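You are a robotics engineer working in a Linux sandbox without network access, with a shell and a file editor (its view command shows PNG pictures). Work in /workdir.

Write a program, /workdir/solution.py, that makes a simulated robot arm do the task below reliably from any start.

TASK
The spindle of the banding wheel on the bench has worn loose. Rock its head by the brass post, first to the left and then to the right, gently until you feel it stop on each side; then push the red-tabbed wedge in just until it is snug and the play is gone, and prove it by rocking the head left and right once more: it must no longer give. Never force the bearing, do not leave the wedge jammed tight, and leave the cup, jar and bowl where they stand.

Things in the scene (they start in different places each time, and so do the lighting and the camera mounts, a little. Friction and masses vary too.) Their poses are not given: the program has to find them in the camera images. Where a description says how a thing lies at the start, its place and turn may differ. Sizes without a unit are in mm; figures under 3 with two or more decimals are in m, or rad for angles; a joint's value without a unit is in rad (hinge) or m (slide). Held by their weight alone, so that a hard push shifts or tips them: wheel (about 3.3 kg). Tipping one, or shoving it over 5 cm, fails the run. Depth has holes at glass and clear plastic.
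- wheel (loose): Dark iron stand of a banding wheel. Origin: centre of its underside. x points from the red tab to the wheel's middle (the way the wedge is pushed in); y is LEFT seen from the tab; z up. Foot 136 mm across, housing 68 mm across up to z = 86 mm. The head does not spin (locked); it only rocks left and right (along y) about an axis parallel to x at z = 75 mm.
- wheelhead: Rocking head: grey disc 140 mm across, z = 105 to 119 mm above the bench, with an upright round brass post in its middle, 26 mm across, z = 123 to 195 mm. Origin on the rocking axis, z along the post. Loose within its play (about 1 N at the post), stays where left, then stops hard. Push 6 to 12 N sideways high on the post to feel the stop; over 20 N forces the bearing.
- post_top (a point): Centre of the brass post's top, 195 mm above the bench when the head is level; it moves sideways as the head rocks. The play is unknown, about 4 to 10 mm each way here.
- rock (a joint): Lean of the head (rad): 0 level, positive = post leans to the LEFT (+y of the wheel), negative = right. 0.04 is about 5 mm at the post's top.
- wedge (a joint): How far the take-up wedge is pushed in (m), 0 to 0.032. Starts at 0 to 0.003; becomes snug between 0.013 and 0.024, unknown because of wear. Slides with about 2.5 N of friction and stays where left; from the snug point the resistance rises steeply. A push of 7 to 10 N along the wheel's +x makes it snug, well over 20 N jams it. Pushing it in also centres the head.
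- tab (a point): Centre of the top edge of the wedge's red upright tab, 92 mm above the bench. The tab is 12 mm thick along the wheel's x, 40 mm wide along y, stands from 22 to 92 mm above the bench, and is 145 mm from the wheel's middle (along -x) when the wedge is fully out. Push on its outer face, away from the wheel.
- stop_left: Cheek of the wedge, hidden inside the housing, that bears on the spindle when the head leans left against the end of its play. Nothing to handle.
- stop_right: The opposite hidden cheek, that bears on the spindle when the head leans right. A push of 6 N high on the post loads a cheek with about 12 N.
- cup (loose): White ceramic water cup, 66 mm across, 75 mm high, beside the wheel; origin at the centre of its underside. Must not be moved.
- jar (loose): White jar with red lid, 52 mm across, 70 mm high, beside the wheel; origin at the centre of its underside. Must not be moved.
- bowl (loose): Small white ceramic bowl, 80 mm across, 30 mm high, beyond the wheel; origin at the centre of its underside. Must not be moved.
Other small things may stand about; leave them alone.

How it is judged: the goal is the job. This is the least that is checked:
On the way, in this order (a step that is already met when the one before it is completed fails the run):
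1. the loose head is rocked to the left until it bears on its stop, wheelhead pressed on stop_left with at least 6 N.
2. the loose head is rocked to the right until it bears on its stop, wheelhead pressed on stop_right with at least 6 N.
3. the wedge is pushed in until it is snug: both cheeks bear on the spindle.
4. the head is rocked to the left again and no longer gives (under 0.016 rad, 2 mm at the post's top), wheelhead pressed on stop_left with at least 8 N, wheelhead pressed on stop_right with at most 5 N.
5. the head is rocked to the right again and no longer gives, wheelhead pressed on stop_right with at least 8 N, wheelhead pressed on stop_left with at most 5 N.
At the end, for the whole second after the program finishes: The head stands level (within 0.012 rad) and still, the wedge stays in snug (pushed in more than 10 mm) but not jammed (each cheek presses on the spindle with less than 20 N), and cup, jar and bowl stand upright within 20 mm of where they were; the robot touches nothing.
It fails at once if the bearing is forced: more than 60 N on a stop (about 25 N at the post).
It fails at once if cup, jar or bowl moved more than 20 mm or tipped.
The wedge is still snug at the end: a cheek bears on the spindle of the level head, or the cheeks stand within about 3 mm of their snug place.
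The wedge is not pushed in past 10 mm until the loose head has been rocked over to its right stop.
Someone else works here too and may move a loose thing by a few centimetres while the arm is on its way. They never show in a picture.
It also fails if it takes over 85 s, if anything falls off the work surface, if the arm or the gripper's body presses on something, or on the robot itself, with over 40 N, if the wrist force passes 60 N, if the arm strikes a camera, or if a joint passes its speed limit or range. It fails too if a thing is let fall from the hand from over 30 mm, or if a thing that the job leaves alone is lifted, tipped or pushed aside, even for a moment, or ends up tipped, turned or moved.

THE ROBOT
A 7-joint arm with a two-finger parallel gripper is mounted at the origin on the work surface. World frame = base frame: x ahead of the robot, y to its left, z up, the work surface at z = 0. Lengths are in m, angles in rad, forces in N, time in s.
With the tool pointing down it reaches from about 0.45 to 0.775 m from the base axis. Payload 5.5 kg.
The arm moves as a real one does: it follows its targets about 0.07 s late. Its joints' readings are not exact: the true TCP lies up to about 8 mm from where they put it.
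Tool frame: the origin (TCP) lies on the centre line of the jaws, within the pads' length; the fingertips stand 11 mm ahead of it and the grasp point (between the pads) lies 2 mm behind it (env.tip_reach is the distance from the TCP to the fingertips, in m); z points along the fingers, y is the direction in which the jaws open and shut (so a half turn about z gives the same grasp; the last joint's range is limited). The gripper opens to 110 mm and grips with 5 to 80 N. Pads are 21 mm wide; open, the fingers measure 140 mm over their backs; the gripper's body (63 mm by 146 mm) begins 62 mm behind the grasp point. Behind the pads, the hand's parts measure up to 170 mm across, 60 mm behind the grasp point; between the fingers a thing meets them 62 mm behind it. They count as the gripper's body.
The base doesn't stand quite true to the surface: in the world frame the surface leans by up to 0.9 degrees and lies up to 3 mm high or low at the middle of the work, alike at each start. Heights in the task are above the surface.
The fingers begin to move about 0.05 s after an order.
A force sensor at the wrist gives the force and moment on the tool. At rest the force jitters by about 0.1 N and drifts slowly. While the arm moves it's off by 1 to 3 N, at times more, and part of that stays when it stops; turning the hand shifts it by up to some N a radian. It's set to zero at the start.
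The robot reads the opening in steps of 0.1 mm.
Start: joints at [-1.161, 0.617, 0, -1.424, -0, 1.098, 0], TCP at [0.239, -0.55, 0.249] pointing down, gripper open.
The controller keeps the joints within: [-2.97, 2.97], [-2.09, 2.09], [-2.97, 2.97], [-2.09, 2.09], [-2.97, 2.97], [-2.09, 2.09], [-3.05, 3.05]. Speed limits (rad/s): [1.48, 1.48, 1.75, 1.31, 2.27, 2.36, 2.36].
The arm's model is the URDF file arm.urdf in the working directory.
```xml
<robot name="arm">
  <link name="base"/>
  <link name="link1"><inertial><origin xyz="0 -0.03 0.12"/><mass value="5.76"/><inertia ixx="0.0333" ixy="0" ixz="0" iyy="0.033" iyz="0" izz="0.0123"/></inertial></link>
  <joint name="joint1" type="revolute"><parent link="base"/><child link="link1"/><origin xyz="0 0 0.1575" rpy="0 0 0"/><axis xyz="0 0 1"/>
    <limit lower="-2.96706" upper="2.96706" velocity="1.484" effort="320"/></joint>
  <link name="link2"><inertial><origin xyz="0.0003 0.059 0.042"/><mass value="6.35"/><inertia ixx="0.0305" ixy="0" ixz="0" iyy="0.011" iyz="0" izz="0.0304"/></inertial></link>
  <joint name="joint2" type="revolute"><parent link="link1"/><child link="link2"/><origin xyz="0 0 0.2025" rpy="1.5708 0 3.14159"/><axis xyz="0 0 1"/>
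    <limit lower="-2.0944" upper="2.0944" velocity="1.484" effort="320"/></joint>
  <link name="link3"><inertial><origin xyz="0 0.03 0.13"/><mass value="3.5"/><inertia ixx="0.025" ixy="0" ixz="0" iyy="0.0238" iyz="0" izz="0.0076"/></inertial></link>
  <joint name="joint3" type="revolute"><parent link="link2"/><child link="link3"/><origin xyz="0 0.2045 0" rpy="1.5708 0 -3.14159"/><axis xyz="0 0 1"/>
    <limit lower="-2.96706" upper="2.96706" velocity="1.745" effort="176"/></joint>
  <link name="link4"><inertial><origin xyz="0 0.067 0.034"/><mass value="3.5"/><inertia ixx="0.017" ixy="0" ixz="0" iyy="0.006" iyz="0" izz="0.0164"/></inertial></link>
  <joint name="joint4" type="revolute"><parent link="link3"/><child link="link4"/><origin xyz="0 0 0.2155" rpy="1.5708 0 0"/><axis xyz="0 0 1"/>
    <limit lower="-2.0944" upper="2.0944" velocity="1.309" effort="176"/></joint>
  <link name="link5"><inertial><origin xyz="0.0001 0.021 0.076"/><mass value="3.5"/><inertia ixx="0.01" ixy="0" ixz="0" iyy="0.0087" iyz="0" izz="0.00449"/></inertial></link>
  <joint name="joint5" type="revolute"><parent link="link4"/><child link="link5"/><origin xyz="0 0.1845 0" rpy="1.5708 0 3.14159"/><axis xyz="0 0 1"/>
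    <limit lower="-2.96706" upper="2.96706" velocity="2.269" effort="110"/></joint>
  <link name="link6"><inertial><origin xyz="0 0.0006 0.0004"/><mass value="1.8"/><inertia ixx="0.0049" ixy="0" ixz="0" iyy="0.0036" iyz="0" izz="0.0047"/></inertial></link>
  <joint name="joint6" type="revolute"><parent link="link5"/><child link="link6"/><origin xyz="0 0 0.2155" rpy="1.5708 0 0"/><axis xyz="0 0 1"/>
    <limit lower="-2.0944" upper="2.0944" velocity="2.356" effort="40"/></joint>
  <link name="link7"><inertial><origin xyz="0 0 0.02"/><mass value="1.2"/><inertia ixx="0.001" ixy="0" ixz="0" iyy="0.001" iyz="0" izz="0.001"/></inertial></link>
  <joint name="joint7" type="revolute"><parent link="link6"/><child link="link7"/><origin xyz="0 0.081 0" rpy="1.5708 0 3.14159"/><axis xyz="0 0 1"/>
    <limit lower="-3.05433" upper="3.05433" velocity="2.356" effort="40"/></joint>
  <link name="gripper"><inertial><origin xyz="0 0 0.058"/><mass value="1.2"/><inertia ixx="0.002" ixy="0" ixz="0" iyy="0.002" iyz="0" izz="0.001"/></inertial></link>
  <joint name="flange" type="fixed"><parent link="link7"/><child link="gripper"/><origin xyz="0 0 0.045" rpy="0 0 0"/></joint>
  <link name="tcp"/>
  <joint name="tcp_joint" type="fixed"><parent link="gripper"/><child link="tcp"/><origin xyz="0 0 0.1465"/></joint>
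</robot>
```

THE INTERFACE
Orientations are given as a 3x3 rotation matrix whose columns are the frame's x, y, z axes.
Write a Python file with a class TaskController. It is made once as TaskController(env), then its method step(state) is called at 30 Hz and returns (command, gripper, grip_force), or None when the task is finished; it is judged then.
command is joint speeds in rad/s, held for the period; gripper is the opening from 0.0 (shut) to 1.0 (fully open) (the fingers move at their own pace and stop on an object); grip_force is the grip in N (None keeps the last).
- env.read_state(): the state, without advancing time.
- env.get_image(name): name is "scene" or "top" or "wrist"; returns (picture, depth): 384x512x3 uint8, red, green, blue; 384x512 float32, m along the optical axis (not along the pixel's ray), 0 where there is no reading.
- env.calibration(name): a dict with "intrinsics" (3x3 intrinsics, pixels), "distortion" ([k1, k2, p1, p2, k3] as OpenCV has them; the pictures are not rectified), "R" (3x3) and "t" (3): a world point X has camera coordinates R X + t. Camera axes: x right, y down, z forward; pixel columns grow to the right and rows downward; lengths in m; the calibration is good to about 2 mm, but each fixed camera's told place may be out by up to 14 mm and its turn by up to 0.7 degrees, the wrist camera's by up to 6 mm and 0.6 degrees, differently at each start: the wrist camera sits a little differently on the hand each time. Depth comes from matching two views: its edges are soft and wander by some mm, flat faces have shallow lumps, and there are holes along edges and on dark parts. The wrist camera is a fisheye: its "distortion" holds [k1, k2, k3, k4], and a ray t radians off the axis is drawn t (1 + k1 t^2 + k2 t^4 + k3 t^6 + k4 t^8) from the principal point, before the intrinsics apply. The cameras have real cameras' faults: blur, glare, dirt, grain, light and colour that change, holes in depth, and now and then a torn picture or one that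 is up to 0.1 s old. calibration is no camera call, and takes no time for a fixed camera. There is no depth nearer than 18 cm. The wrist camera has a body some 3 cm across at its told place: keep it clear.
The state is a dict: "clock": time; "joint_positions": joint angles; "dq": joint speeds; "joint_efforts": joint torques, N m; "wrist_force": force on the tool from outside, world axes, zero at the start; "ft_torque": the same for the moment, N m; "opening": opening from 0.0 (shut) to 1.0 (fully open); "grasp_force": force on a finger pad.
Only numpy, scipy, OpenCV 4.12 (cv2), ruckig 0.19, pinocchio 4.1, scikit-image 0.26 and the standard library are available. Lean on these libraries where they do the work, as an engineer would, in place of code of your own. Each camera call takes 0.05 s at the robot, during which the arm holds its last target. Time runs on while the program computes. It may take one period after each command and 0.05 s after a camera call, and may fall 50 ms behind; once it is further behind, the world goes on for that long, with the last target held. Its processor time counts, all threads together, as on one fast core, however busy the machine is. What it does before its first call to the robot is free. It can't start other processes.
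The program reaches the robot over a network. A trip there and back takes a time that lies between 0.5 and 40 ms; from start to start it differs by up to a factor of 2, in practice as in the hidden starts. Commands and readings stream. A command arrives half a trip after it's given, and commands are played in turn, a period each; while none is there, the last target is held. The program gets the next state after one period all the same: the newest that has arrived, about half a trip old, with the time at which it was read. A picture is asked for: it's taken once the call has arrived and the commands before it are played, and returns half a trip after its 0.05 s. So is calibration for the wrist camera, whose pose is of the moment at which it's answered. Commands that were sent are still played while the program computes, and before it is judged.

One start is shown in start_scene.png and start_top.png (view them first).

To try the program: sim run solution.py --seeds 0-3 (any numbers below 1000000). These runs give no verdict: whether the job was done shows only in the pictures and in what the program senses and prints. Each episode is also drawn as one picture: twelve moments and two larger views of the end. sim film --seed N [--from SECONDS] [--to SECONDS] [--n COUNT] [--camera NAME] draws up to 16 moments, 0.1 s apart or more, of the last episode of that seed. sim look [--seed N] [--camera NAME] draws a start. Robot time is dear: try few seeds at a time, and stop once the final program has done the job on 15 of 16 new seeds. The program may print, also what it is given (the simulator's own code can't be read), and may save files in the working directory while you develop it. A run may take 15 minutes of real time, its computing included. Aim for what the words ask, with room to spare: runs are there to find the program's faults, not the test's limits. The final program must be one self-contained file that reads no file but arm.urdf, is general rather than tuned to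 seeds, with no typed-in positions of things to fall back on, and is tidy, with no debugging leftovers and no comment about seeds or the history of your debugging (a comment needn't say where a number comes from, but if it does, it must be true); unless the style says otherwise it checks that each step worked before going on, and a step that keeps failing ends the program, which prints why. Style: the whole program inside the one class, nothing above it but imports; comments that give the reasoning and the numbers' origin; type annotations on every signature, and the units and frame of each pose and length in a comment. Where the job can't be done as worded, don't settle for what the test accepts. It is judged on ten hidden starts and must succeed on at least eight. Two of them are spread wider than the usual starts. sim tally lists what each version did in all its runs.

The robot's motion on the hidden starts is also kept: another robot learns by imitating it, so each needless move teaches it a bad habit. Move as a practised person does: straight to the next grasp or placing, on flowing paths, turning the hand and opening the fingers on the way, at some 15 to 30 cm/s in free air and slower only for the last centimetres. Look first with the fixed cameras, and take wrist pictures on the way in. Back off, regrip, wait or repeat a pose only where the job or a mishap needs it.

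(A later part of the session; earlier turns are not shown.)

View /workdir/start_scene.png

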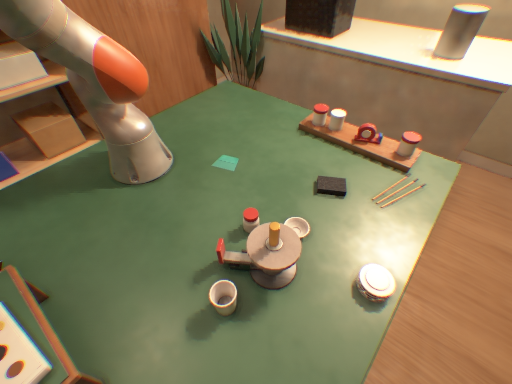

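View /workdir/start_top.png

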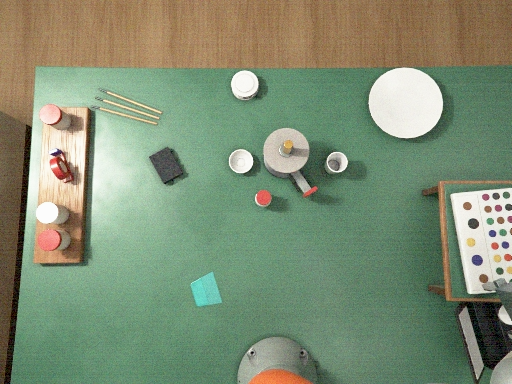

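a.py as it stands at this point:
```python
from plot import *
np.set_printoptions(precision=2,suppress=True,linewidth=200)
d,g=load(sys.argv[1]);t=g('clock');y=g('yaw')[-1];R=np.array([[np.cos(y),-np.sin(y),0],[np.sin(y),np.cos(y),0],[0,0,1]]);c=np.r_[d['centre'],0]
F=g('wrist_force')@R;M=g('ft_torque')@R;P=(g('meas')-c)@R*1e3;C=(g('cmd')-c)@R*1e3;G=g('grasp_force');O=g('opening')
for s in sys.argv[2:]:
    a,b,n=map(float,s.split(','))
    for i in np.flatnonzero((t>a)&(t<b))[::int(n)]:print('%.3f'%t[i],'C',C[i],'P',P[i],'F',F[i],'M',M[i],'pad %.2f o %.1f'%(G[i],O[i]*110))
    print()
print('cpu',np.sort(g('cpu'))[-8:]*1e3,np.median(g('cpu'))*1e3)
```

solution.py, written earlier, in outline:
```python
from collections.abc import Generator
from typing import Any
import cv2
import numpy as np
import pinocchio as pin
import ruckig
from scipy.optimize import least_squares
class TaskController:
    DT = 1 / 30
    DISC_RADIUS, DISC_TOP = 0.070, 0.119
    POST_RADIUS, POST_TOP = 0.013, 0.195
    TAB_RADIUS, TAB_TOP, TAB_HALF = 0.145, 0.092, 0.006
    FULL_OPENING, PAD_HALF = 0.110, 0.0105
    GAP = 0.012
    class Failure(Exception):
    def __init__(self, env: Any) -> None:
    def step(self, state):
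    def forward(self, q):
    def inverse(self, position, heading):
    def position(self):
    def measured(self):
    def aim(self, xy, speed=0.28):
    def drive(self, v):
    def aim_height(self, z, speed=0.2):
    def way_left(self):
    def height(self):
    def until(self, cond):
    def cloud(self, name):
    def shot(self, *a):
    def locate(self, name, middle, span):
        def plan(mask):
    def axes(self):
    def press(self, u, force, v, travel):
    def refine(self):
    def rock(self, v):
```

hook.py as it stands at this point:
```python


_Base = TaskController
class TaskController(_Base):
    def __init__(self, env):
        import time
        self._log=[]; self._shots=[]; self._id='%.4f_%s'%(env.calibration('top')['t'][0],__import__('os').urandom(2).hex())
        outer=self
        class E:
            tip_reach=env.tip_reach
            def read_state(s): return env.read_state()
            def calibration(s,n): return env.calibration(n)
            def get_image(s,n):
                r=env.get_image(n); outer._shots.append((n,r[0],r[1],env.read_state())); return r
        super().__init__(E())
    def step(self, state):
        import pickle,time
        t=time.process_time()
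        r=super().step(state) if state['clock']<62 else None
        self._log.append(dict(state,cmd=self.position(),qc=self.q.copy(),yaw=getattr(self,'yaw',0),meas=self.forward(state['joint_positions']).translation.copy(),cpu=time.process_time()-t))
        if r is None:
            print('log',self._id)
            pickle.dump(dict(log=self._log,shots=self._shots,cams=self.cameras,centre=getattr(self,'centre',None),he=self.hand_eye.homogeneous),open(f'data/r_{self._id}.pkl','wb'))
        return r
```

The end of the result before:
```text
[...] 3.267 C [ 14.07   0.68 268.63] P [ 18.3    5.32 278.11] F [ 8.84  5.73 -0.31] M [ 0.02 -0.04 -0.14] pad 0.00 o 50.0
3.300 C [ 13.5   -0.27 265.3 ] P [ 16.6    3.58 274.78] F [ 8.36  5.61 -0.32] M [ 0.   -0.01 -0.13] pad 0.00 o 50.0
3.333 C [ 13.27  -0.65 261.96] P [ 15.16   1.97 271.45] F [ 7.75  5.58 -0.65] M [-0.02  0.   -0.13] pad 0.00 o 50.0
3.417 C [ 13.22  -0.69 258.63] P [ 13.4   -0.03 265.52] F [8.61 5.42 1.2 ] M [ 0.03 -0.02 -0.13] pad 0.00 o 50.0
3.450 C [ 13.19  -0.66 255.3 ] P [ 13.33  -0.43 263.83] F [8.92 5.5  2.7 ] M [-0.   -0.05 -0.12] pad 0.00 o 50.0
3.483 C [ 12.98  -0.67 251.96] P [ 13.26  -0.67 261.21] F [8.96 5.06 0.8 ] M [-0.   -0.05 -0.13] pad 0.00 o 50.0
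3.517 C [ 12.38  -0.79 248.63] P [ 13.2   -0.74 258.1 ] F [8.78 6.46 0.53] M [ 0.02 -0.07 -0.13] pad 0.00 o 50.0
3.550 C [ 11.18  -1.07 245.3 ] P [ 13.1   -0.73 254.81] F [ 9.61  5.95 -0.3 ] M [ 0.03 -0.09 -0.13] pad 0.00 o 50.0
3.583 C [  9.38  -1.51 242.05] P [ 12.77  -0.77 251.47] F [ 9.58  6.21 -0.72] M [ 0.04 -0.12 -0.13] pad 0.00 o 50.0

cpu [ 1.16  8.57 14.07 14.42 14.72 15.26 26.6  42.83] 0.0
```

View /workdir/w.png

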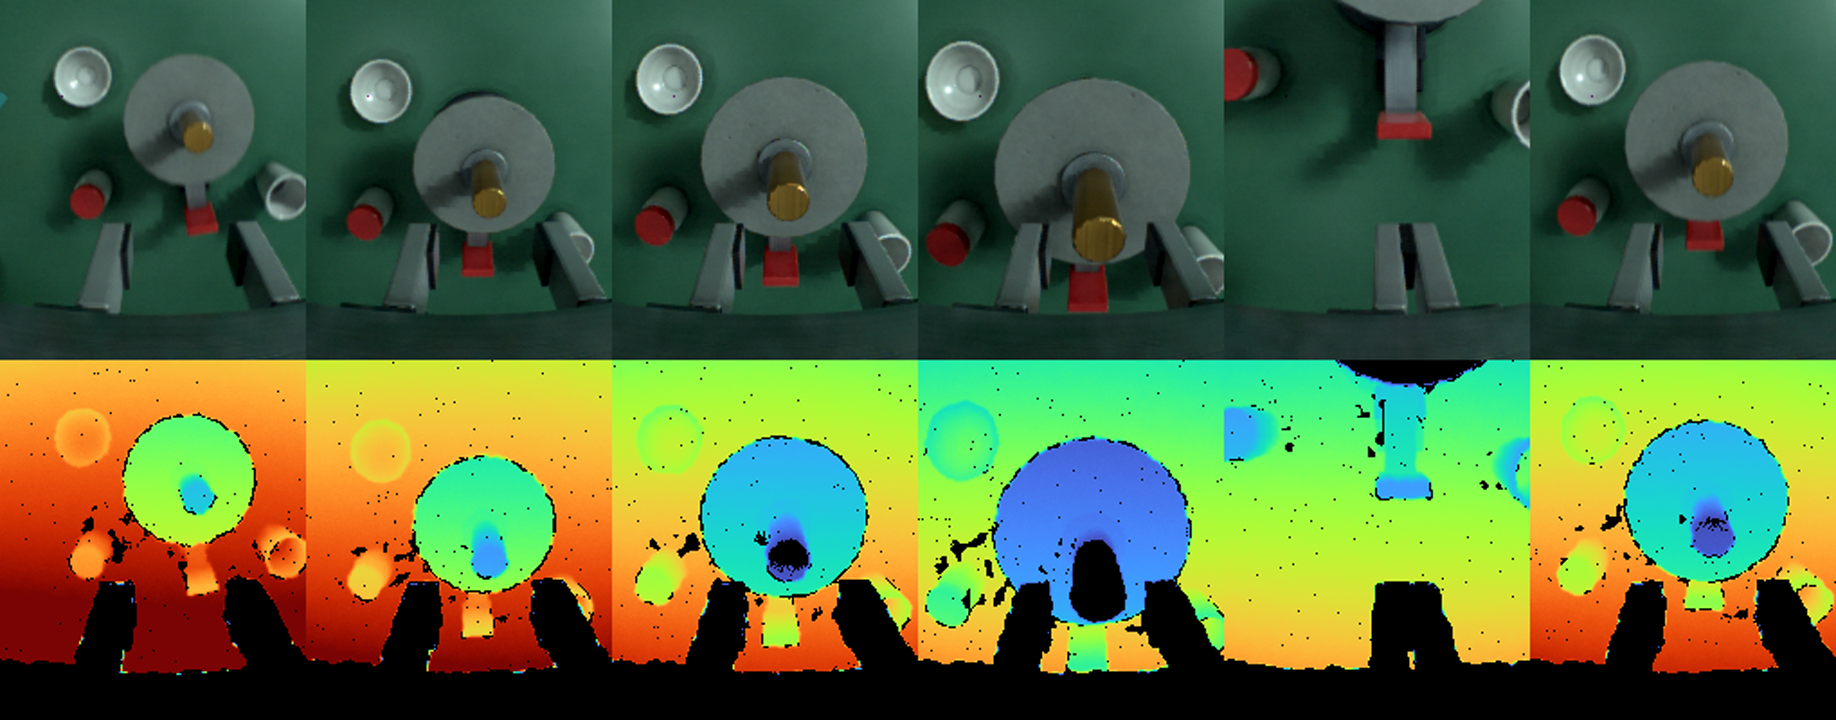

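```bash
cd /workdir; cat > solution.py <<'E'
from collections import deque
from collections.abc import Callable, Generator
from typing import Any, NamedTuple

import cv2
import numpy as np
import pinocchio as pin
import ruckig
from scipy.optimize import least_squares


class TaskController:
    """Rocks the banding wheel's loose head, snugs the wedge and proves that the play is gone.

    The hand points down with its jaws along the wheel's y. The post stands free between the open
    fingers, so one pad rocks it left and the other right; the shut fingers' flank pushes the tab.
    The job is a generator that sets goals and yields once a period; step() moves towards them.

    Units are m, rad, N and s. "World" is the base frame, a "place" is a world (x, y), a "height"
    is measured up from the bench, and "ahead" and "left" are the wheel's +x and +y.
    """

    PERIOD = 1 / 30  # s

    # Sizes from the task's description, m.
    DISC_RADIUS = 0.070
    DISC_TOP = 0.119  # height
    POST_RADIUS = 0.013
    POST_TOP = 0.195  # height
    PIVOT = 0.075  # height of the rocking axis
    TAB_FACE = 0.151  # wheel's middle to the tab's outer face, wedge out: 145 mm + half of 12 mm
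    FULL_OPENING = 0.110
    PAD_HALF_WIDTH = 0.0105

    # Heights of the TCP, m; the fingertips are 11 mm lower.
    TRAVEL_HEIGHT = 0.275  # well over the post, and the wrist camera has depth on all of the wheel
    HOVER_HEIGHT = 0.225  # fingertips 19 mm over the post
    ROCK_HEIGHT = 0.188  # fingertips 18 mm down the post
    TAB_HOVER_HEIGHT = 0.130  # fingertips 27 mm over the tab
    TAB_HEIGHT = 0.080  # fingertips 23 mm down the tab; the wrist camera stays over the post's top

    # Room between finger and thing, m.
    SEEN_GAP = 0.013  # post found by eye: the wrist camera may be out by 6 mm and 0.6 degrees
    FELT_GAP = 0.006  # post found by touch
    TAB_GAP = 0.017

    # N. The post wants 6 to 12, but about 12 tips the stand (3.3 kg, 68 mm foot radius, pushed
    # 180 mm up). The wedge wants 7 to 10.
    ROCK_FORCE = 7.5
    WEDGE_FORCE = 8.3

    MAX_MISHAPS = 3

    class Mishap(Exception):
        """A step did not work; the message says why."""

    class View(NamedTuple):
        """One picture as world points around a place."""

        xy: np.ndarray  # (n, 2) places, m
        height: np.ndarray  # (n,) over the bench, m
        red: np.ndarray  # (n,) whether the pixel is red
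        bench: np.ndarray  # the bench's world z is bench @ (x, y, 1), m

    def __init__(self, env: Any) -> None:
        self.env = env
        self.model = pin.buildModelFromUrdf("arm.urdf")
        self.data = self.model.createData()
        self.tcp = self.model.getFrameId("tcp")

        self.cameras = {name: env.calibration(name) for name in ("top", "scene", "wrist")}
        self.rays = {name: self.pixel_rays(name) for name in self.cameras}
        self.history = deque([env.read_state()], maxlen=12)  # the last 0.4 s of states
        self.q = np.array(self.history[-1]["joint_positions"])  # joint targets, rad
        start = self.forward(self.q)
        self.hand_eye = start.inverse() * self.told_pose("wrist")  # camera in the tool frame

        # The TCP's place and heading are planned apart from its world z, so that a rise or a
        # descent can overlap a level move and round the corner. The heading is the direction of
        # the tool's -x, the wrist camera's side.
        self.level, self.upright = ruckig.InputParameter(3), ruckig.InputParameter(1)
        self.planners = [(ruckig.Ruckig(n, self.PERIOD), goal, ruckig.OutputParameter(n))
                         for n, goal in ((3, self.level), (1, self.upright))]
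        heading = np.arctan2(-start.rotation[1, 0], -start.rotation[0, 0])
        self.level.current_position = [*start.translation[:2], heading]
        self.level.synchronization = ruckig.Synchronization.Phase
        self.level.max_acceleration, self.level.max_jerk = [0.7, 0.7, 3.0], [7.0, 7.0, 25.0]
        self.upright.current_position = [start.translation[2]]
        self.upright.max_acceleration, self.upright.max_jerk = [0.8], [7.0]
        self.opening = self.FULL_OPENING  # m

        # What is known of the wheel; the cameras fill it in and touch refines it.
        self.middle = np.zeros(2)  # place of the wheel's middle, m
        self.post = np.zeros(2)  # place of the post at the fingertips' height, m
        self.yaw = 0.0  # direction of the wheel's +x in the world, rad
        self.bench = 0.0  # world z of the bench under the wheel, m

        self.job = self.run()

    def step(self, state: dict[str, Any]) -> tuple[np.ndarray, float, float] | None:
        self.history.append(state)
        if not next(self.job, False):
            return None
        for planner, goal, result in self.planners:
            planner.update(goal, result)
            result.pass_to_input(goal)
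        speeds = (self.inverse(self.position(), self.level.current_position[2]) - self.q) / self.PERIOD
        speeds /= max(1.0, np.max(np.abs(speeds) / (0.8 * self.model.velocityLimit)))
        self.q = self.q + speeds * self.PERIOD
        # A firm grip setting keeps the fingers from giving way when one of them pushes.
        return speeds, self.opening / self.FULL_OPENING, 40.0

    # ---------------------------------------------------------------- the job

    def run(self) -> Generator[bool, None, None]:
        if not any(self.survey() for _ in range(self.MAX_MISHAPS)):
            print("Stopped: the fixed cameras do not show the wheel and its tab.")
            return
        rocked = False
        for _ in range(1 + self.MAX_MISHAPS):
            try:
                yield from self.come_over_post()
                if not rocked:
                    yield from self.feel_play()
                    rocked = True
                yield from self.snug_wedge()
                yield from self.prove_snug()
            except self.Mishap as why:
                print(f"Mishap: {why}.")
                yield from self.back_off()
            else:
                yield from self.withdraw()
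                print("Done: the wedge is snug and the head no longer gives.")
                return
        print("Stopped: too many mishaps.")

    def come_over_post(self) -> Generator[bool, None, None]:
        """Brings the open fingers over the post, correcting the aim from the wrist camera."""
        self.opening = 2 * (self.POST_RADIUS + self.SEEN_GAP)
        self.aim(self.post)
        self.aim_height(self.TRAVEL_HEIGHT)
        # A glance on the way leaves room to bend the path if the wheel has been moved.
        yield from self.until(lambda: self.way_left() < 0.05)
        self.look_at_wheel()
        for _ in range(4):
            self.aim(self.post)
            self.aim_height(self.HOVER_HEIGHT, speed=0.06)
            # A picture may be 0.1 s old: it is exact only once the hand is coming straight down.
            yield from self.until(lambda: self.way_left() < 0.001 and self.drift(0.1) < 0.003)
            expected = self.post
            if self.look_at_wheel() and np.linalg.norm(self.post - expected) < 0.03:
                self.aim(self.post)
                yield from self.until(lambda: self.way_left() < 0.005)
                return
            yield True
        raise self.Mishap("the wrist camera does not find the wheel")

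    def feel_play(self) -> Generator[bool, None, None]:
        """Rocks the loose head to its left stop and then to its right stop."""
        self.aim_height(self.ROCK_HEIGHT, speed=0.08)
        yield from self.until(lambda: self.height() < self.ROCK_HEIGHT + 0.002)
        left_end, right_end = yield from self.rock(self.SEEN_GAP, doubt=0.009)
        travel = left_end - right_end
        if not 0.0 < travel < 0.035:
            raise self.Mishap(f"the stops were felt {1000 * travel:.0f} mm apart, which cannot be the play")
        print(f"Loose: the post moves {500 * travel:.1f} mm each way.")
        # The head is level halfway between its stops, and it stays where it was left.
        self.middle = self.middle + self.left() * ((left_end + right_end) / 2 - self.middle @ self.left())
        self.post = self.middle - self.left() * travel / 2

    def snug_wedge(self) -> Generator[bool, None, None]:
        """Slides the fingers off the post, comes down behind the tab and pushes it home."""
        stand_off = self.TAB_FACE + self.PAD_HALF_WIDTH + self.TAB_GAP  # m, middle to TCP
        self.aim(self.post)
        yield from self.until(lambda: self.way_left() < self.SEEN_GAP - 0.004, guarded=False)
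        self.aim(self.middle - self.ahead() * stand_off)
        yield from self.until(lambda: self.way_left() < stand_off - 0.04, guarded=False)
        self.opening = 0.002
        yield from self.until(lambda: self.way_left() < 0.06)  # the fingers are past the disc
        self.aim_height(self.TAB_HOVER_HEIGHT, speed=0.15)
        yield from self.until(lambda: self.way_left() < 0.001)
        self.check_tab()
        self.aim_height(self.TAB_HEIGHT, speed=0.15)
        yield from self.until(lambda: self.height() < self.TAB_HEIGHT + 0.003)
        # The wedge slides at least 10 mm before it is snug, which covers the camera's error.
        end = yield from self.press(self.ahead(), self.WEDGE_FORCE, self.tare(),
                                    free=self.TAB_GAP, limit=self.TAB_GAP + 0.038)
        pushed = end - self.middle @ self.ahead() + stand_off - self.TAB_GAP
        if pushed < 0.003:
            raise self.Mishap("the fingers met something hard before the wedge could be snug")
        print(f"Wedge: snug about {1000 * pushed:.0f} mm in.")
        self.post = self.middle

    def prove_snug(self) -> Generator[bool, None, None]:
        """Returns to the post, rocks it left and right and checks that it holds."""
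        pressed = self.position()[:2]
        self.aim(pressed - self.ahead() * 0.008)
        # Take the load off first, so that the rising fingers do not drag the tab up.
        yield from self.until(lambda: self.way_left() < 0.005, guarded=False)
        self.aim_height(self.ROCK_HEIGHT)
        yield from self.until(lambda: self.height() > self.TAB_HOVER_HEIGHT - 0.01, guarded=False)
        self.opening = 2 * (self.POST_RADIUS + self.FELT_GAP)
        self.aim(self.post, speed=0.2)
        yield from self.until(lambda: self.way_left() < 0.001)
        left_end, right_end = yield from self.rock(self.FELT_GAP, doubt=0.002)
        # The task allows 2 mm at the post's top. What is felt includes the pads' and the stand's
        # own give, so it errs on the safe side.
        lever = (self.POST_TOP - self.PIVOT) / (self.ROCK_HEIGHT - self.env.tip_reach - self.PIVOT)
        give = lever * (left_end - right_end) / 2
        print(f"Proof: the post's top gives {1000 * give:.1f} mm each way.")
        if give > 0.004:
            raise self.Mishap("the head still gives")

    def withdraw(self) -> Generator[bool, None, None]:
        """Lets go of the post and lifts the fingers clear."""
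        self.aim(self.post)
        yield from self.until(lambda: self.way_left() < self.FELT_GAP - 0.001, guarded=False)
        self.aim_height(self.HOVER_HEIGHT + 0.01)
        yield from self.until(lambda: self.height() > self.HOVER_HEIGHT + 0.0099, guarded=False)

    def back_off(self) -> Generator[bool, None, None]:
        """Gives way to whatever the fingers bear on, and rises until they clear the post."""
        pushed = self.history[-1]["wrist_force"][:2] - self.zero
        self.aim(self.measured()[:2] + 0.006 * pushed / max(np.linalg.norm(pushed), 3.0))
        self.aim_height(self.TRAVEL_HEIGHT, speed=0.15)
        yield from self.until(lambda: self.height() > self.HOVER_HEIGHT, guarded=False)

    # ---------------------------------------------------------------- touch

    def rock(self, gap: float, doubt: float) -> Generator[bool, None, tuple[float, float]]:
        """Presses the post left, then right, and returns where its axis stood each time.

        gap (m) is the room on each side of the post, and doubt (m) how well that is known.
        The results are world distances along the wheel's +y, m.
        """
        zero = self.tare()
        left_end = yield from self.press(self.left(), self.ROCK_FORCE, zero,
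                                         free=gap - doubt, limit=gap + 0.03)
        # Having felt one side, the hand knows that the whole gap is free on the way back.
        right_end = yield from self.press(-self.left(), self.ROCK_FORCE, zero,
                                          free=2 * gap, limit=2 * gap + 0.035)
        return left_end - gap, gap - right_end

    def press(self, direction: np.ndarray, force: float, zero: np.ndarray,
              free: float, limit: float) -> Generator[bool, None, float]:
        """Pushes along a level world direction until it feels the force (N), and holds it briefly.

        zero is the sensor's unloaded reading (world x, y; N). The first `free` m are known to
        hold no stop; none within `limit` m is a mishap. Returns the TCP's world distance along
        the direction under load, m.
        """
        start = self.position()[:2]
        while True:
            recent = np.mean([self.history[i]["wrist_force"][:2] for i in (-1, -2)], axis=0)
            load = (zero - recent) @ direction
            gone = (self.position()[:2] - start) @ direction
            if load >= force:
                break
            if gone > limit:
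                raise self.Mishap("a push met no stop")
            # The stops measure about 3 N/mm and the arm answers some 0.13 s late. Slowing by
            # 1.3 mm/s a newton, down to a creep, keeps the overshoot near 1 N.
            feeling = np.clip(0.0013 * (force + 1.0 - load), 0.0015, 0.012)
            crossing = np.clip((free - gone) / 0.16, 0.0, 0.07)
            self.drive(direction * max(feeling, crossing))
            yield True
        self.drive(np.zeros(2))
        for _ in range(9):  # 0.3 s, to feel that it holds
            yield True
        return float(self.measured()[:2] @ direction)

    def tare(self) -> np.ndarray:
        """The unloaded level force (world x, y; N). Turning the hand shifts it by many newtons."""
        self.zero = np.median([state["wrist_force"][:2] for state in self.history], axis=0)
        return self.zero

    # ---------------------------------------------------------------- motion

    def until(self, reached: Callable[[], bool], guarded: bool = True) -> Generator[bool, None, None]:
        """Moves on until the condition holds. If guarded, a touch on the way is a mishap."""
        while not reached():
            if guarded:
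                now = self.history[-1]
                # Free moves shake the wrist's reading by up to some 4 N; the pads read nothing.
                jolt = np.linalg.norm(now["wrist_force"][:2] - self.tare())
                if now["grasp_force"] > 1.5 or jolt > 10.0:
                    raise self.Mishap("the hand touched something on its way")
            yield True

    def aim(self, place: np.ndarray, speed: float = 0.28) -> None:
        """Heads for a place (m) at up to the speed (m/s), turning into line with the wheel."""
        way = np.abs(place - self.position()[:2])
        share = np.maximum(way / max(np.linalg.norm(way), 1e-9), 0.3)  # limits are set axis by axis
        self.level.control_interface = ruckig.ControlInterface.Position
        self.level.target_position = [*place, self.yaw]
        self.level.target_velocity = [0.0, 0.0, 0.0]
        self.level.max_velocity = [*(speed * share), 1.2]

    def drive(self, velocity: np.ndarray) -> None:
        """Moves at a level world velocity (m/s)."""
        self.level.control_interface = ruckig.ControlInterface.Velocity
        self.level.target_velocity = [*velocity, 0.0]

    def aim_height(self, height: float, speed: float = 0.2) -> None:
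        """Heads for a TCP height (m) at up to the speed (m/s)."""
        self.upright.target_position = [self.bench + height]
        self.upright.max_velocity = [speed]

    def position(self) -> np.ndarray:
        """The commanded TCP (world, m)."""
        return np.array([*self.level.current_position[:2], *self.upright.current_position])

    def height(self) -> float:
        """The commanded TCP's height, m."""
        return self.position()[2] - self.bench

    def way_left(self) -> float:
        """Level distance from the commanded TCP to the place aimed at, m."""
        return float(np.linalg.norm(self.level.target_position[:2] - self.position()[:2]))

    def measured(self) -> np.ndarray:
        """The TCP by the joints' newest readings (world, m)."""
        return self.forward(self.history[-1]["joint_positions"]).translation

    def tool_at(self, clock: float) -> pin.SE3:
        """The tool's world pose at a recent time (s), by the joints' readings."""
        clocks = [state["clock"] for state in self.history]
        joints = np.array([state["joint_positions"] for state in self.history])
        return self.forward(np.array([np.interp(clock, clocks, joint) for joint in joints.T]))

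    def drift(self, seconds: float) -> float:
        """Level distance the TCP has covered in the last seconds, m."""
        earlier = self.tool_at(self.history[-1]["clock"] - seconds).translation
        return float(np.linalg.norm((self.measured() - earlier)[:2]))

    def ahead(self) -> np.ndarray:
        """The wheel's +x as a world (x, y) unit vector."""
        return np.array([np.cos(self.yaw), np.sin(self.yaw)])

    def left(self) -> np.ndarray:
        """The wheel's +y as a world (x, y) unit vector."""
        return np.array([-np.sin(self.yaw), np.cos(self.yaw)])

    def forward(self, q: np.ndarray) -> pin.SE3:
        """The tool's world pose for joint angles (rad)."""
        pin.framesForwardKinematics(self.model, self.data, q)
        return self.data.oMf[self.tcp].copy()

    def inverse(self, position: np.ndarray, heading: float) -> np.ndarray:
        """Joint angles (rad) near the present ones for a TCP (world, m) and heading (rad)."""
        # By the URDF the shoulder is 0.36 m up, the wrist 0.2725 m behind the TCP, and the two
        # are 0.423 m apart with the elbow 0.03 rad short of its limit. Close to the base the hand
        # leans its wrist outwards just enough to keep that distance (eased in over 4 mm).
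        radius = np.hypot(*position[:2])
        rise = position[2] + 0.2725 - 0.36
        lack = np.sqrt(max(0.423**2 - rise**2, 0.0)) - radius
        lean = np.arcsin(0.004 * np.logaddexp(0.0, lack / 0.004) / 0.2725)
        axis = np.array([-position[1], position[0], 0.0]) / radius
        goal = pin.SE3(pin.exp3(lean * axis) @ pin.rpy.rpyToMatrix(0.0, np.pi, heading), position)
        q = self.q.copy()
        used = [0, 1, 3, 4, 5, 6]  # joint 3 stays put, which keeps the elbow up
        for _ in range(3):
            error = pin.log6(self.forward(q).actInv(goal)).vector
            jacobian = pin.computeFrameJacobian(self.model, self.data, q, self.tcp)[:, used]
            q[used] += np.linalg.solve(jacobian.T @ jacobian + 1e-6 * np.eye(6), jacobian.T @ error)
        return np.clip(q, self.model.lowerPositionLimit + 0.015, self.model.upperPositionLimit - 0.015)

    # ---------------------------------------------------------------- sight

    def survey(self) -> bool:
        """Finds the wheel with the fixed cameras, and says whether it did."""
        middles, backs = [], []
        for name in ("top", "scene"):
            # A square of 1 m, centred 0.6 m ahead of the base, covers the arm's reach.
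            view = self.take_view(name, np.array([0.6, 0.0]), 0.5)
            head = view and self.find_head(view)
            if head:
                middles.append(head[0])
                tab = self.find_tab(view, head[0])
                if tab is not None:
                    backs.append(tab - head[0])
        if not backs:
            return False
        # The two mounts err independently, so their mean is the better guess at the place.
        self.middle = self.post = np.mean(middles, axis=0)
        self.set_yaw(backs[0])
        return True

    def look_at_wheel(self) -> bool:
        """Updates the wheel's pose from a wrist picture, and says whether it could."""
        view = self.take_view("wrist", self.middle, 0.25)
        head = view and self.find_head(view)
        if not head:
            return False
        self.middle, self.post = head
        self.bench = view.bench @ [*self.middle, 1.0]
        tab = self.find_tab(view, self.middle)
        if tab is not None:
            self.set_yaw(tab - self.middle)
        return True

    def check_tab(self) -> None:
        """Makes sure, before the fingers go down behind it, that the tab is where it should be."""
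        for _ in range(3):
            view = self.take_view("wrist", self.middle, 0.3)
            tab = view and self.find_tab(view, self.middle)
            if tab is not None:
                back = tab - self.middle
                # The wedge may already be part of the way in, but not further out than its end.
                if abs(back @ self.left()) < 0.015 and -back @ self.ahead() < self.TAB_FACE + 0.006:
                    return
        raise self.Mishap("the tab is not where it was")

    def set_yaw(self, back: np.ndarray) -> None:
        """Takes the yaw from the world vector (m) from the wheel's middle to the tab."""
        # Within half a turn of the wheel's bearing from the base, for the last joint's range.
        bearing = np.arctan2(self.middle[1], self.middle[0])
        self.yaw = bearing + (np.arctan2(-back[1], -back[0]) - bearing + np.pi) % (2 * np.pi) - np.pi

    def told_pose(self, name: str) -> pin.SE3:
        """A camera's world pose by its calibration at the start."""
        return pin.SE3(self.cameras[name]["R"], self.cameras[name]["t"]).inverse()

    def pixel_rays(self, name: str) -> np.ndarray:
        """Each pixel's ray, row by row, in the camera's frame and scaled to a depth of 1."""
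        pixels = np.dstack(np.meshgrid(np.arange(512.0), np.arange(384.0))).reshape(-1, 1, 2)
        undistort = cv2.fisheye.undistortPoints if name == "wrist" else cv2.undistortPoints
        flat = undistort(pixels, self.cameras[name]["intrinsics"], self.cameras[name]["distortion"])
        return np.c_[flat[:, 0], np.ones(len(flat))].astype(np.float32)

    def take_view(self, name: str, around: np.ndarray, span: float) -> View | None:
        """Takes a picture and keeps what lies within span (m) of a place (m), if it shows the bench."""
        picture, depth = self.env.get_image(name)
        if name == "wrist":
            self.history.append(self.env.read_state())
            # The picture is from the beginning of the call's 0.05 s.
            pose = self.tool_at(self.history[-1]["clock"] - 0.05) * self.hand_eye
        else:
            pose = self.told_pose(name)
        seen = np.flatnonzero(depth > 0)
        points = (self.rays[name][seen] * depth.ravel()[seen, None]) @ pose.rotation.T + pose.translation
        near = (np.abs(points - [*around, 0.1]) < [span, span, 0.16]).all(axis=1)
        points, colours = points[near], picture.reshape(-1, 3)[seen[near]].astype(np.float32)
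        # Heights count from the bench as this camera sees it, which cancels its mount's error.
        bench = self.fit_plane(points[np.abs(points[:, 2]) < 0.04][::10])
        if bench is None:
            return None
        height = points[:, 2] - points[:, :2] @ bench[:2] - bench[2]
        red = colours[:, 0] > 1.3 * np.maximum(colours[:, 1], colours[:, 2])
        return self.View(points[:, :2], height, red, bench)

    @staticmethod
    def fit_plane(points: np.ndarray) -> np.ndarray | None:
        """The nearly level plane z = plane @ (x, y, 1) that holds most of the points (m)."""
        if len(points) < 100:
            return None
        design = np.c_[points[:, :2], np.ones(len(points))]
        plane = np.array([0.0, 0.0, np.median(points[:, 2])])
        for band in (0.015, 0.008, 0.005, 0.004):  # m, narrowing to the depth's noise
            on = np.abs(design @ plane - points[:, 2]) < band
            plane = np.linalg.lstsq(design[on], points[on, 2], rcond=None)[0]
        return plane

    def find_head(self, view: View) -> tuple[np.ndarray, np.ndarray] | None:
        """The places (m) of the wheel's middle and of the post at the fingertips' height."""
        # Roughly: in a plan of what is at the disc's height, a full circle with nothing around it.
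        at_disc = np.abs(view.height - self.DISC_TOP) < 0.013
        points = np.c_[view.xy[at_disc], view.height[at_disc]]
        if len(points) < 300:
            return None
        cell = 0.004  # m, a little more than a fixed camera's pixel on the disc
        corner = points[:, :2].min(axis=0)
        cells = ((points[:, :2] - corner) / cell).astype(int)
        plan = np.zeros(cells.max(axis=0) + 1, np.uint8)
        plan[tuple(cells.T)] = 1
        plan = cv2.morphologyEx(plan, cv2.MORPH_CLOSE, np.ones((3, 3), np.uint8))
        radius = cell * np.hypot(*np.mgrid[-24:25, -24:25])
        inside, ring = radius < self.DISC_RADIUS, (radius >= self.DISC_RADIUS) & (radius < 0.095)
        score = cv2.filter2D(plan, cv2.CV_32F, inside / inside.sum() - ring / ring.sum(),
                             borderType=cv2.BORDER_CONSTANT)
        # Only the wheel has a post standing in the middle of such a circle.
        tall = ((view.xy[(view.height > 0.14) & (view.height < 0.21)] - corner) / cell).astype(int)
        posts = np.zeros_like(plan)
        posts[tuple(tall[((tall >= 0) & (tall < plan.shape)).all(axis=1)].T)] = 1
        score *= cv2.dilate(posts, np.ones((13, 13), np.uint8))
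        if score.max() < 0.55:  # the post, its shadow and the fingers hide up to a third
            return None
        rough = corner + cell * (np.array(np.unravel_index(score.argmax(), score.shape)) + 0.5)

        # Finely: the disc's plane, and a circle through the outermost point on it in each sector.
        points -= [*rough, 0.0]
        radius = np.hypot(points[:, 0], points[:, 1])
        face = self.fit_plane(points[(radius > 0.03) & (radius < 0.06)])
        if face is None:
            return None
        on = (np.abs(points[:, :2] @ face[:2] + face[2] - points[:, 2]) < 0.004) & (radius < 0.085)
        sector = (np.degrees(np.arctan2(points[on, 1], points[on, 0])) // 10).astype(int) % 36
        reach = np.zeros(36)
        np.maximum.at(reach, sector, radius[on])
        angle = np.radians(10 * np.arange(36) + 5)
        rim = (reach[:, None] * np.c_[np.cos(angle), np.sin(angle)])[reach > 0.055]
        if len(rim) < 18:
            return None
        circle = least_squares(lambda c: np.hypot(*(rim - c[:2]).T) - c[2], [0.0, 0.0, self.DISC_RADIUS],
                               loss="cauchy", f_scale=0.002, max_nfev=12).x
        if abs(circle[2] - self.DISC_RADIUS) > 0.012:
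            return None
        # The post leans the way the disc slopes down, about the rocking axis.
        lean = -face[:2]
        middle = rough + circle[:2] - lean * (self.DISC_TOP - self.PIVOT)
        return middle, middle + lean * (self.ROCK_HEIGHT - self.env.tip_reach - self.PIVOT)

    def find_tab(self, view: View, middle: np.ndarray) -> np.ndarray | None:
        """The place (m) of the tab, given that of the wheel's middle (m)."""
        offset = view.xy[view.red] - middle
        height = view.height[view.red]
        keep = (np.abs(np.hypot(*offset.T) - 0.15) < 0.07) & (height > 0.05) & (height < 0.11)
        offset, height = offset[keep], height[keep]
        cells = ((offset + 0.22) / 0.008).astype(int)  # patches over 8 mm apart are separate
        plan = np.zeros((56, 56), np.uint8)
        plan[tuple(cells.T)] = 1
        labels = cv2.connectedComponents(plan)[1][tuple(cells.T)]
        # The jar's lid is red too, but it is 52 mm deep to the tab's 12, and 70 mm high to its 92.
        best, best_top = None, 0.072
        for label in np.flatnonzero(np.bincount(labels) >= 8):
            patch = offset[labels == label]
            outward = patch.mean(axis=0) / np.linalg.norm(patch.mean(axis=0))
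            sideways = np.array([-outward[1], outward[0]])
            near, out, far = np.percentile(patch @ outward, [10, 50, 90])
            sides = np.percentile(patch @ sideways, [5, 95])
            top = np.percentile(height[labels == label], 85)
            if far - near < 0.026 and 0.105 < out < 0.165 and top > best_top:
                best, best_top = middle + outward * out + sideways * sides.mean(), top
        return best
E
cat > off.py <<'E'
import pickle,glob,numpy as np,time
from solution import TaskController
np.set_printoptions(precision=4,suppress=True)
for f in sorted(glob.glob('data/p_*')):
    d=pickle.load(open(f,'rb'))
    class E:
        tip_reach=.011;k=0
        def calibration(s,n):return d[n+'_cal']
        def read_state(s):return d['state']
        def get_image(s,n):return d[n][s.k]
    e=E();c=TaskController(e)
    for n in('top','scene'):
      for e.k in (0,1):
        t=time.time();v=c.take_view(n,np.array([.6,0]),.5);h=c.find_head(v);tab=h and c.find_tab(v,h[0])
        print(n,h and (h[0],(h[1]-h[0])),tab is not None and '%.1f %.4f'%(np.degrees(np.arctan2(*(h[0]-tab)[::-1])),np.hypot(*(h[0]-tab))),'%.0fms'%(1e3*(time.time()-t)))
    print()
d=pickle.load(open(glob.glob('data/r_1799*')[0],'rb'))
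for n,im,dep,st in d['shots'][1:]:
    class E:
        tip_reach=.011
        def calibration(s,n):return d['cams'][n]
        def read_state(s):return s.st
        def get_image(s,n):return im,dep
    e=E();e.st=d['log'][0];c=TaskController(e);c.history.clear();c.history.extend([l for l in d['log'] if l['clock']<st['clock']][-10:]);e.st=st
    t=time.time();v=c.take_view(n,d['centre'],.25);h=c.find_head(v);m=h[0] if h else d['centre'];tab=c.find_tab(v,m)
    print(st['clock'],h and (h[0],(h[1]-h[0])),tab is not None and '%.1f %.4f'%(np.degrees(np.arctan2(*(m-tab)[::-1])),np.hypot(*(m-tab))),v.bench@[*m,1],'%.0fms'%(1e3*(time.time()-t)))
E
python off.py
```

```text
top (array([0.5413, 0.0894]), array([-0.0032,  0.0005])) 75.1 0.1428 32ms
top (array([0.541 , 0.0877]), array([-0.0023,  0.0002])) 74.3 0.1404 20ms
scene (array([0.5546, 0.0673]), array([-0.0013,  0.0022])) 75.0 0.1444 18ms
scene (array([0.5566, 0.0672]), array([-0.0002,  0.0003])) 72.6 0.1437 22ms

top (array([ 0.6539, -0.0574]), array([0.0016, 0.0023])) 20.7 0.1395 21ms
top (array([ 0.655 , -0.0565]), array([0.0017, 0.0037])) 20.5 0.1418 22ms
scene (array([ 0.6553, -0.0497]), array([-0.0014,  0.0026])) 19.3 0.1382 18ms
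scene (array([ 0.6564, -0.0503]), array([-0.0017,  0.0022])) 19.4 0.1384 19ms

top (array([0.5881, 0.0032]), array([0.0037, 0.0006])) -9.1 0.1417 26ms
top (array([0.5876, 0.005 ]), array([ 0.0011, -0.0003])) -7.7 0.1414 21ms
scene (array([ 0.5776, -0.0013]), array([ 0.0014, -0.0014])) -9.4 0.1372 18ms
scene (array([ 0.579 , -0.0017]), array([ 0.0011, -0.0016])) -9.1 0.1402 18ms

top (array([ 0.5988, -0.0465]), array([-0.0015,  0.0025])) 4.4 0.1428 22ms
top (array([ 0.5987, -0.0487]), array([-0.0017,  0.0036])) 3.1 0.1450 20ms
scene (array([ 0.5809, -0.0411]), array([-0.0005,  0.0009])) 4.1 0.1374 19ms
scene (array([ 0.5807, -0.0416]), array([-0.0012,  0.001 ])) 4.5 0.1380 18ms

top (array([ 0.6801, -0.0075]), array([-0.0015,  0.001 ])) 22.8 0.1404 19ms
top (array([ 0.6802, -0.0063]), array([-0.0023,  0.0005])) 22.7 0.1406 20ms
scene (array([ 0.6837, -0.0126]), array([-0.0015,  0.0033])) 22.2 0.1369 23ms
scene (array([ 0.6835, -0.0115]), array([-0.0004,  0.0006])) 23.7 0.1382 18ms

top (array([0.5577, 0.105 ]), array([-0.0013, -0.0012])) 32.5 0.1401 19ms
top (array([0.5587, 0.1055]), array([-0.0001,  0.0001])) 32.8 0.1397 23ms
scene (array([0.5607, 0.1003]), array([0.0023, 0.0004])) 30.9 0.1397 18ms
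scene (array([0.5601, 0.1002]), array([ 0.0031, -0.001 ])) 27.9 0.1401 18ms

top (array([0.7032, 0.0294]), array([0.0027, 0.0005])) 41.4 0.1422 22ms
top (array([0.7051, 0.0287]), array([0.0007, 0.0023])) 40.5 0.1422 20ms
scene (array([0.7133, 0.0317]), array([-0.002,  0.001])) 40.2 0.1403 20ms
scene (array([0.7123, 0.0315]), array([-0.0015,  0.0007])) 39.5 0.1393 18ms

top (array([0.6556, 0.2292]), array([0.001 , 0.0005])) 24.7 0.1401 22ms
top (array([0.6582, 0.2295]), array([-0.0007,  0.0013])) 25.0 0.1432 20ms
scene (array([0.656 , 0.2331]), array([ 0.0003, -0.0011])) 19.3 0.1414 19ms
scene (array([0.6565, 0.2337]), array([ 0.0009, -0.0023])) 23.4 0.1417 19ms

2.7667 (array([0.5475, 0.0649]), array([ 0.0003, -0.0001])) 75.7 0.1400 0.001720185865775642 11ms
3.3833 (array([0.5495, 0.0616]), array([0.0003, 0.0001])) 75.6 0.1385 -0.0014047029384513798 11ms
4.2667 (array([0.5482, 0.0634]), array([ 0.0003, -0.    ])) 75.3 0.1394 0.001997042473937476 11ms
5.0917 (array([0.5479, 0.0633]), array([ 0.0002, -0.0001])) 75.3 0.1389 -0.0011089387078474632 13ms
23.675 None 74.5 0.1373 -0.007095773456467487 8ms
33.7583 (array([0.5503, 0.0734]), array([0.0001, 0.    ])) 76.1 0.1077 0.001975500507342723 12ms
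```

```bash
cd /workdir; python - <<'E'
s=open('hook.py').read()
s=s.replace("getattr(self,'centre',None)","self.middle").replace("<62","<45")
s+='''
    def survey(self):
        r=super().survey(); print('survey',self.middle.round(4),round(np.degrees(self.yaw),1)); return r
    def look_at_wheel(self):
        r=super().look_at_wheel(); print('look %.2f'%self.history[-1]['clock'],r,self.middle.round(4),(self.post-self.middle).round(4),round(np.degrees(self.yaw),1),'bench %.4f h %.3f'%(self.bench,self.measured()[2])); return r
    def press(self,direction,force,zero,free,limit):
        t=self.history[-1]['clock']; n=len(self._log); p=self.position()[:2]@direction
        r=yield from super().press(direction,force,zero,free,limit)
        L=self._log[n:]; F=np.array([l['wrist_force'] for l in L]); pad=np.array([l['grasp_force'] for l in L]); x=np.array([l['meas'][:2]@direction-p for l in L])*1e3
        z=np.flatnonzero(pad==0); k=min(z[-1]+1,len(x)-1) if len(z) else 0
        dM=L[-1]['ft_torque']-L[k-1]['ft_torque']; f=(zero-F[-4:,:2].mean(0))
        print(' press t %.1f-%.1f load %.1f 2pad %.1f max2pad %.1f Fz %.1f side %.1f off %.1f touch at %.1f end %.1f free %.1f'%(t,self.history[-1]['clock'],f@direction,2*pad[-1],2*pad.max(),F[-1,2]-F[k-1,2],np.cross([*direction,0],[*f,0])[2],dM[2]/(f@direction)*1e3,x[k],x[-1],free*1e3))
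        return r
'''
open('hook.py','w').write(s)
E
rm data/r_*; cat solution.py hook.py > dev.py; sim run dev.py --seeds 0-2
```

```text
seed 0: ran (20.66 s, 0.07 s of it while the program computed)
  peaks (forces smoothed over 0.04 s; joint_speed as a share of its limit): {'wrist_N': 10.97, 'joint_speed': 0.64}
  printed:
    survey [0.5826 0.0022] -9.2
    look 2.58 True [ 0.5783 -0.0012] [-0.0001 -0.0016] -2.7 bench 0.0052 h 0.275
    look 3.14 True [ 0.5794 -0.0029] [-0.0002 -0.0016] -7.5 bench 0.0024 h 0.251
     press t 3.9-6.5 load 7.8 2pad 8.3 max2pad 8.4 Fz 3.5 side -0.2 off -1.0 touch at 14.5 end 23.2 free 4.0
     press t 6.5-9.1 load 7.9 2pad 7.8 max2pad 8.3 Fz 3.1 side 1.2 off 4.0 touch at 28.8 end 40.9 free 26.0
    Loose: the post moves 7.1 mm each way.
     press t 11.0-14.8 load 8.4 2pad 7.8 max2pad 8.8 Fz 6.5 side 1.6 off -13.8 touch at 22.2 end 37.3 free 17.0
    Wedge: snug about 20 mm in.
     press t 16.4-17.5 load 8.1 2pad 8.2 max2pad 8.2 Fz 3.8 side -1.8 off -2.4 touch at 6.2 end 7.9 free 4.0
     press t 17.5-18.6 load 7.9 2pad 7.8 max2pad 8.2 Fz 2.2 side 1.9 off 3.9 touch at 14.7 end 16.4 free 12.0
    Proof: the post's top gives 2.3 mm each way.
    Done: the wedge is snug and the head no longer gives.
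    log 0.0501_a9c3
seed 1: ran (21.92 s, 0.07 s of it while the program computed)
  peaks (forces smoothed over 0.04 s; joint_speed as a share of its limit): {'wrist_N': 11.08, 'joint_speed': 0.41}
  printed:
    survey [0.548 0.078] 74.5
    look 2.82 True [0.5474 0.0648] [ 0.0002 -0.0001] 75.2 bench 0.0018 h 0.275
    look 3.57 True [0.5481 0.0635] [ 0.0002 -0.0001] 75.4 bench 0.0021 h 0.240
     press t 4.2-6.5 load 7.9 2pad 7.8 max2pad 7.8 Fz -1.9 side 0.2 off -4.1 touch at 9.4 end 19.2 free 4.0
     press t 6.5-9.6 load 8.2 2pad 8.8 max2pad 8.8 Fz 5.8 side 0.8 off 7.4 touch at 27.9 end 45.9 free 26.0
    Loose: the post moves 9.6 mm each way.
     press t 11.4-16.0 load 9.2 2pad 9.0 max2pad 9.1 Fz -0.2 side 2.5 off -13.9 touch at 20.8 end 42.9 free 17.0
    Wedge: snug about 26 mm in.
     press t 17.6-18.8 load 8.1 2pad 8.0 max2pad 8.1 Fz -1.9 side -0.7 off -4.0 touch at 6.2 end 8.1 free 4.0
     press t 18.8-19.9 load 8.6 2pad 8.6 max2pad 8.6 Fz 7.1 side 1.7 off 5.9 touch at 14.5 end 16.5 free 12.0
    Proof: the post's top gives 2.3 mm each way.
    Done: the wedge is snug and the head no longer gives.
    log 0.0790_0b03
seed 2: ran (21.72 s, 0.07 s of it while the program computed)
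  peaks (forces smoothed over 0.04 s; joint_speed as a share of its limit): {'wrist_N': 11.74, 'joint_speed': 0.66}
  printed:
    survey [ 0.5894 -0.0447] 4.8
    look 2.45 True [ 0.5822 -0.0555] [-0.      0.0005] 6.5 bench 0.0044 h 0.275
    look 3.21 True [ 0.5825 -0.0561] [0.0001 0.0007] 4.8 bench 0.0021 h 0.239
     press t 3.8-6.5 load 8.1 2pad 8.2 max2pad 8.2 Fz 1.8 side 0.3 off -4.0 touch at 14.7 end 23.0 free 4.0
     press t 6.5-9.5 load 7.9 2pad 8.2 max2pad 8.3 Fz 3.4 side 0.8 off 5.7 touch at 28.2 end 45.1 free 26.0
    Loose: the post moves 9.2 mm each way.
     press t 11.3-15.9 load 8.2 2pad 8.1 max2pad 9.1 Fz 6.7 side 1.2 off -9.2 touch at 23.2 end 44.1 free 17.0
    Wedge: snug about 27 mm in.
     press t 17.4-18.6 load 8.0 2pad 7.6 max2pad 7.7 Fz 2.3 side -1.2 off -4.1 touch at 6.1 end 7.8 free 4.0
     press t 18.6-19.7 load 8.0 2pad 8.5 max2pad 8.5 Fz 4.4 side 2.4 off 6.0 touch at 14.7 end 16.4 free 12.0
    Proof: the post's top gives 2.2 mm each way.
    Done: the wedge is snug and the head no longer gives.
    log 0.0357_8758
seed 0 drawn, picture: /workdir/pics/film_15_0.png
seed 1 drawn, picture: /workdir/pics/film_15_1.png
seed 2 drawn, picture: /workdir/pics/film_15_2.png
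3 run
```

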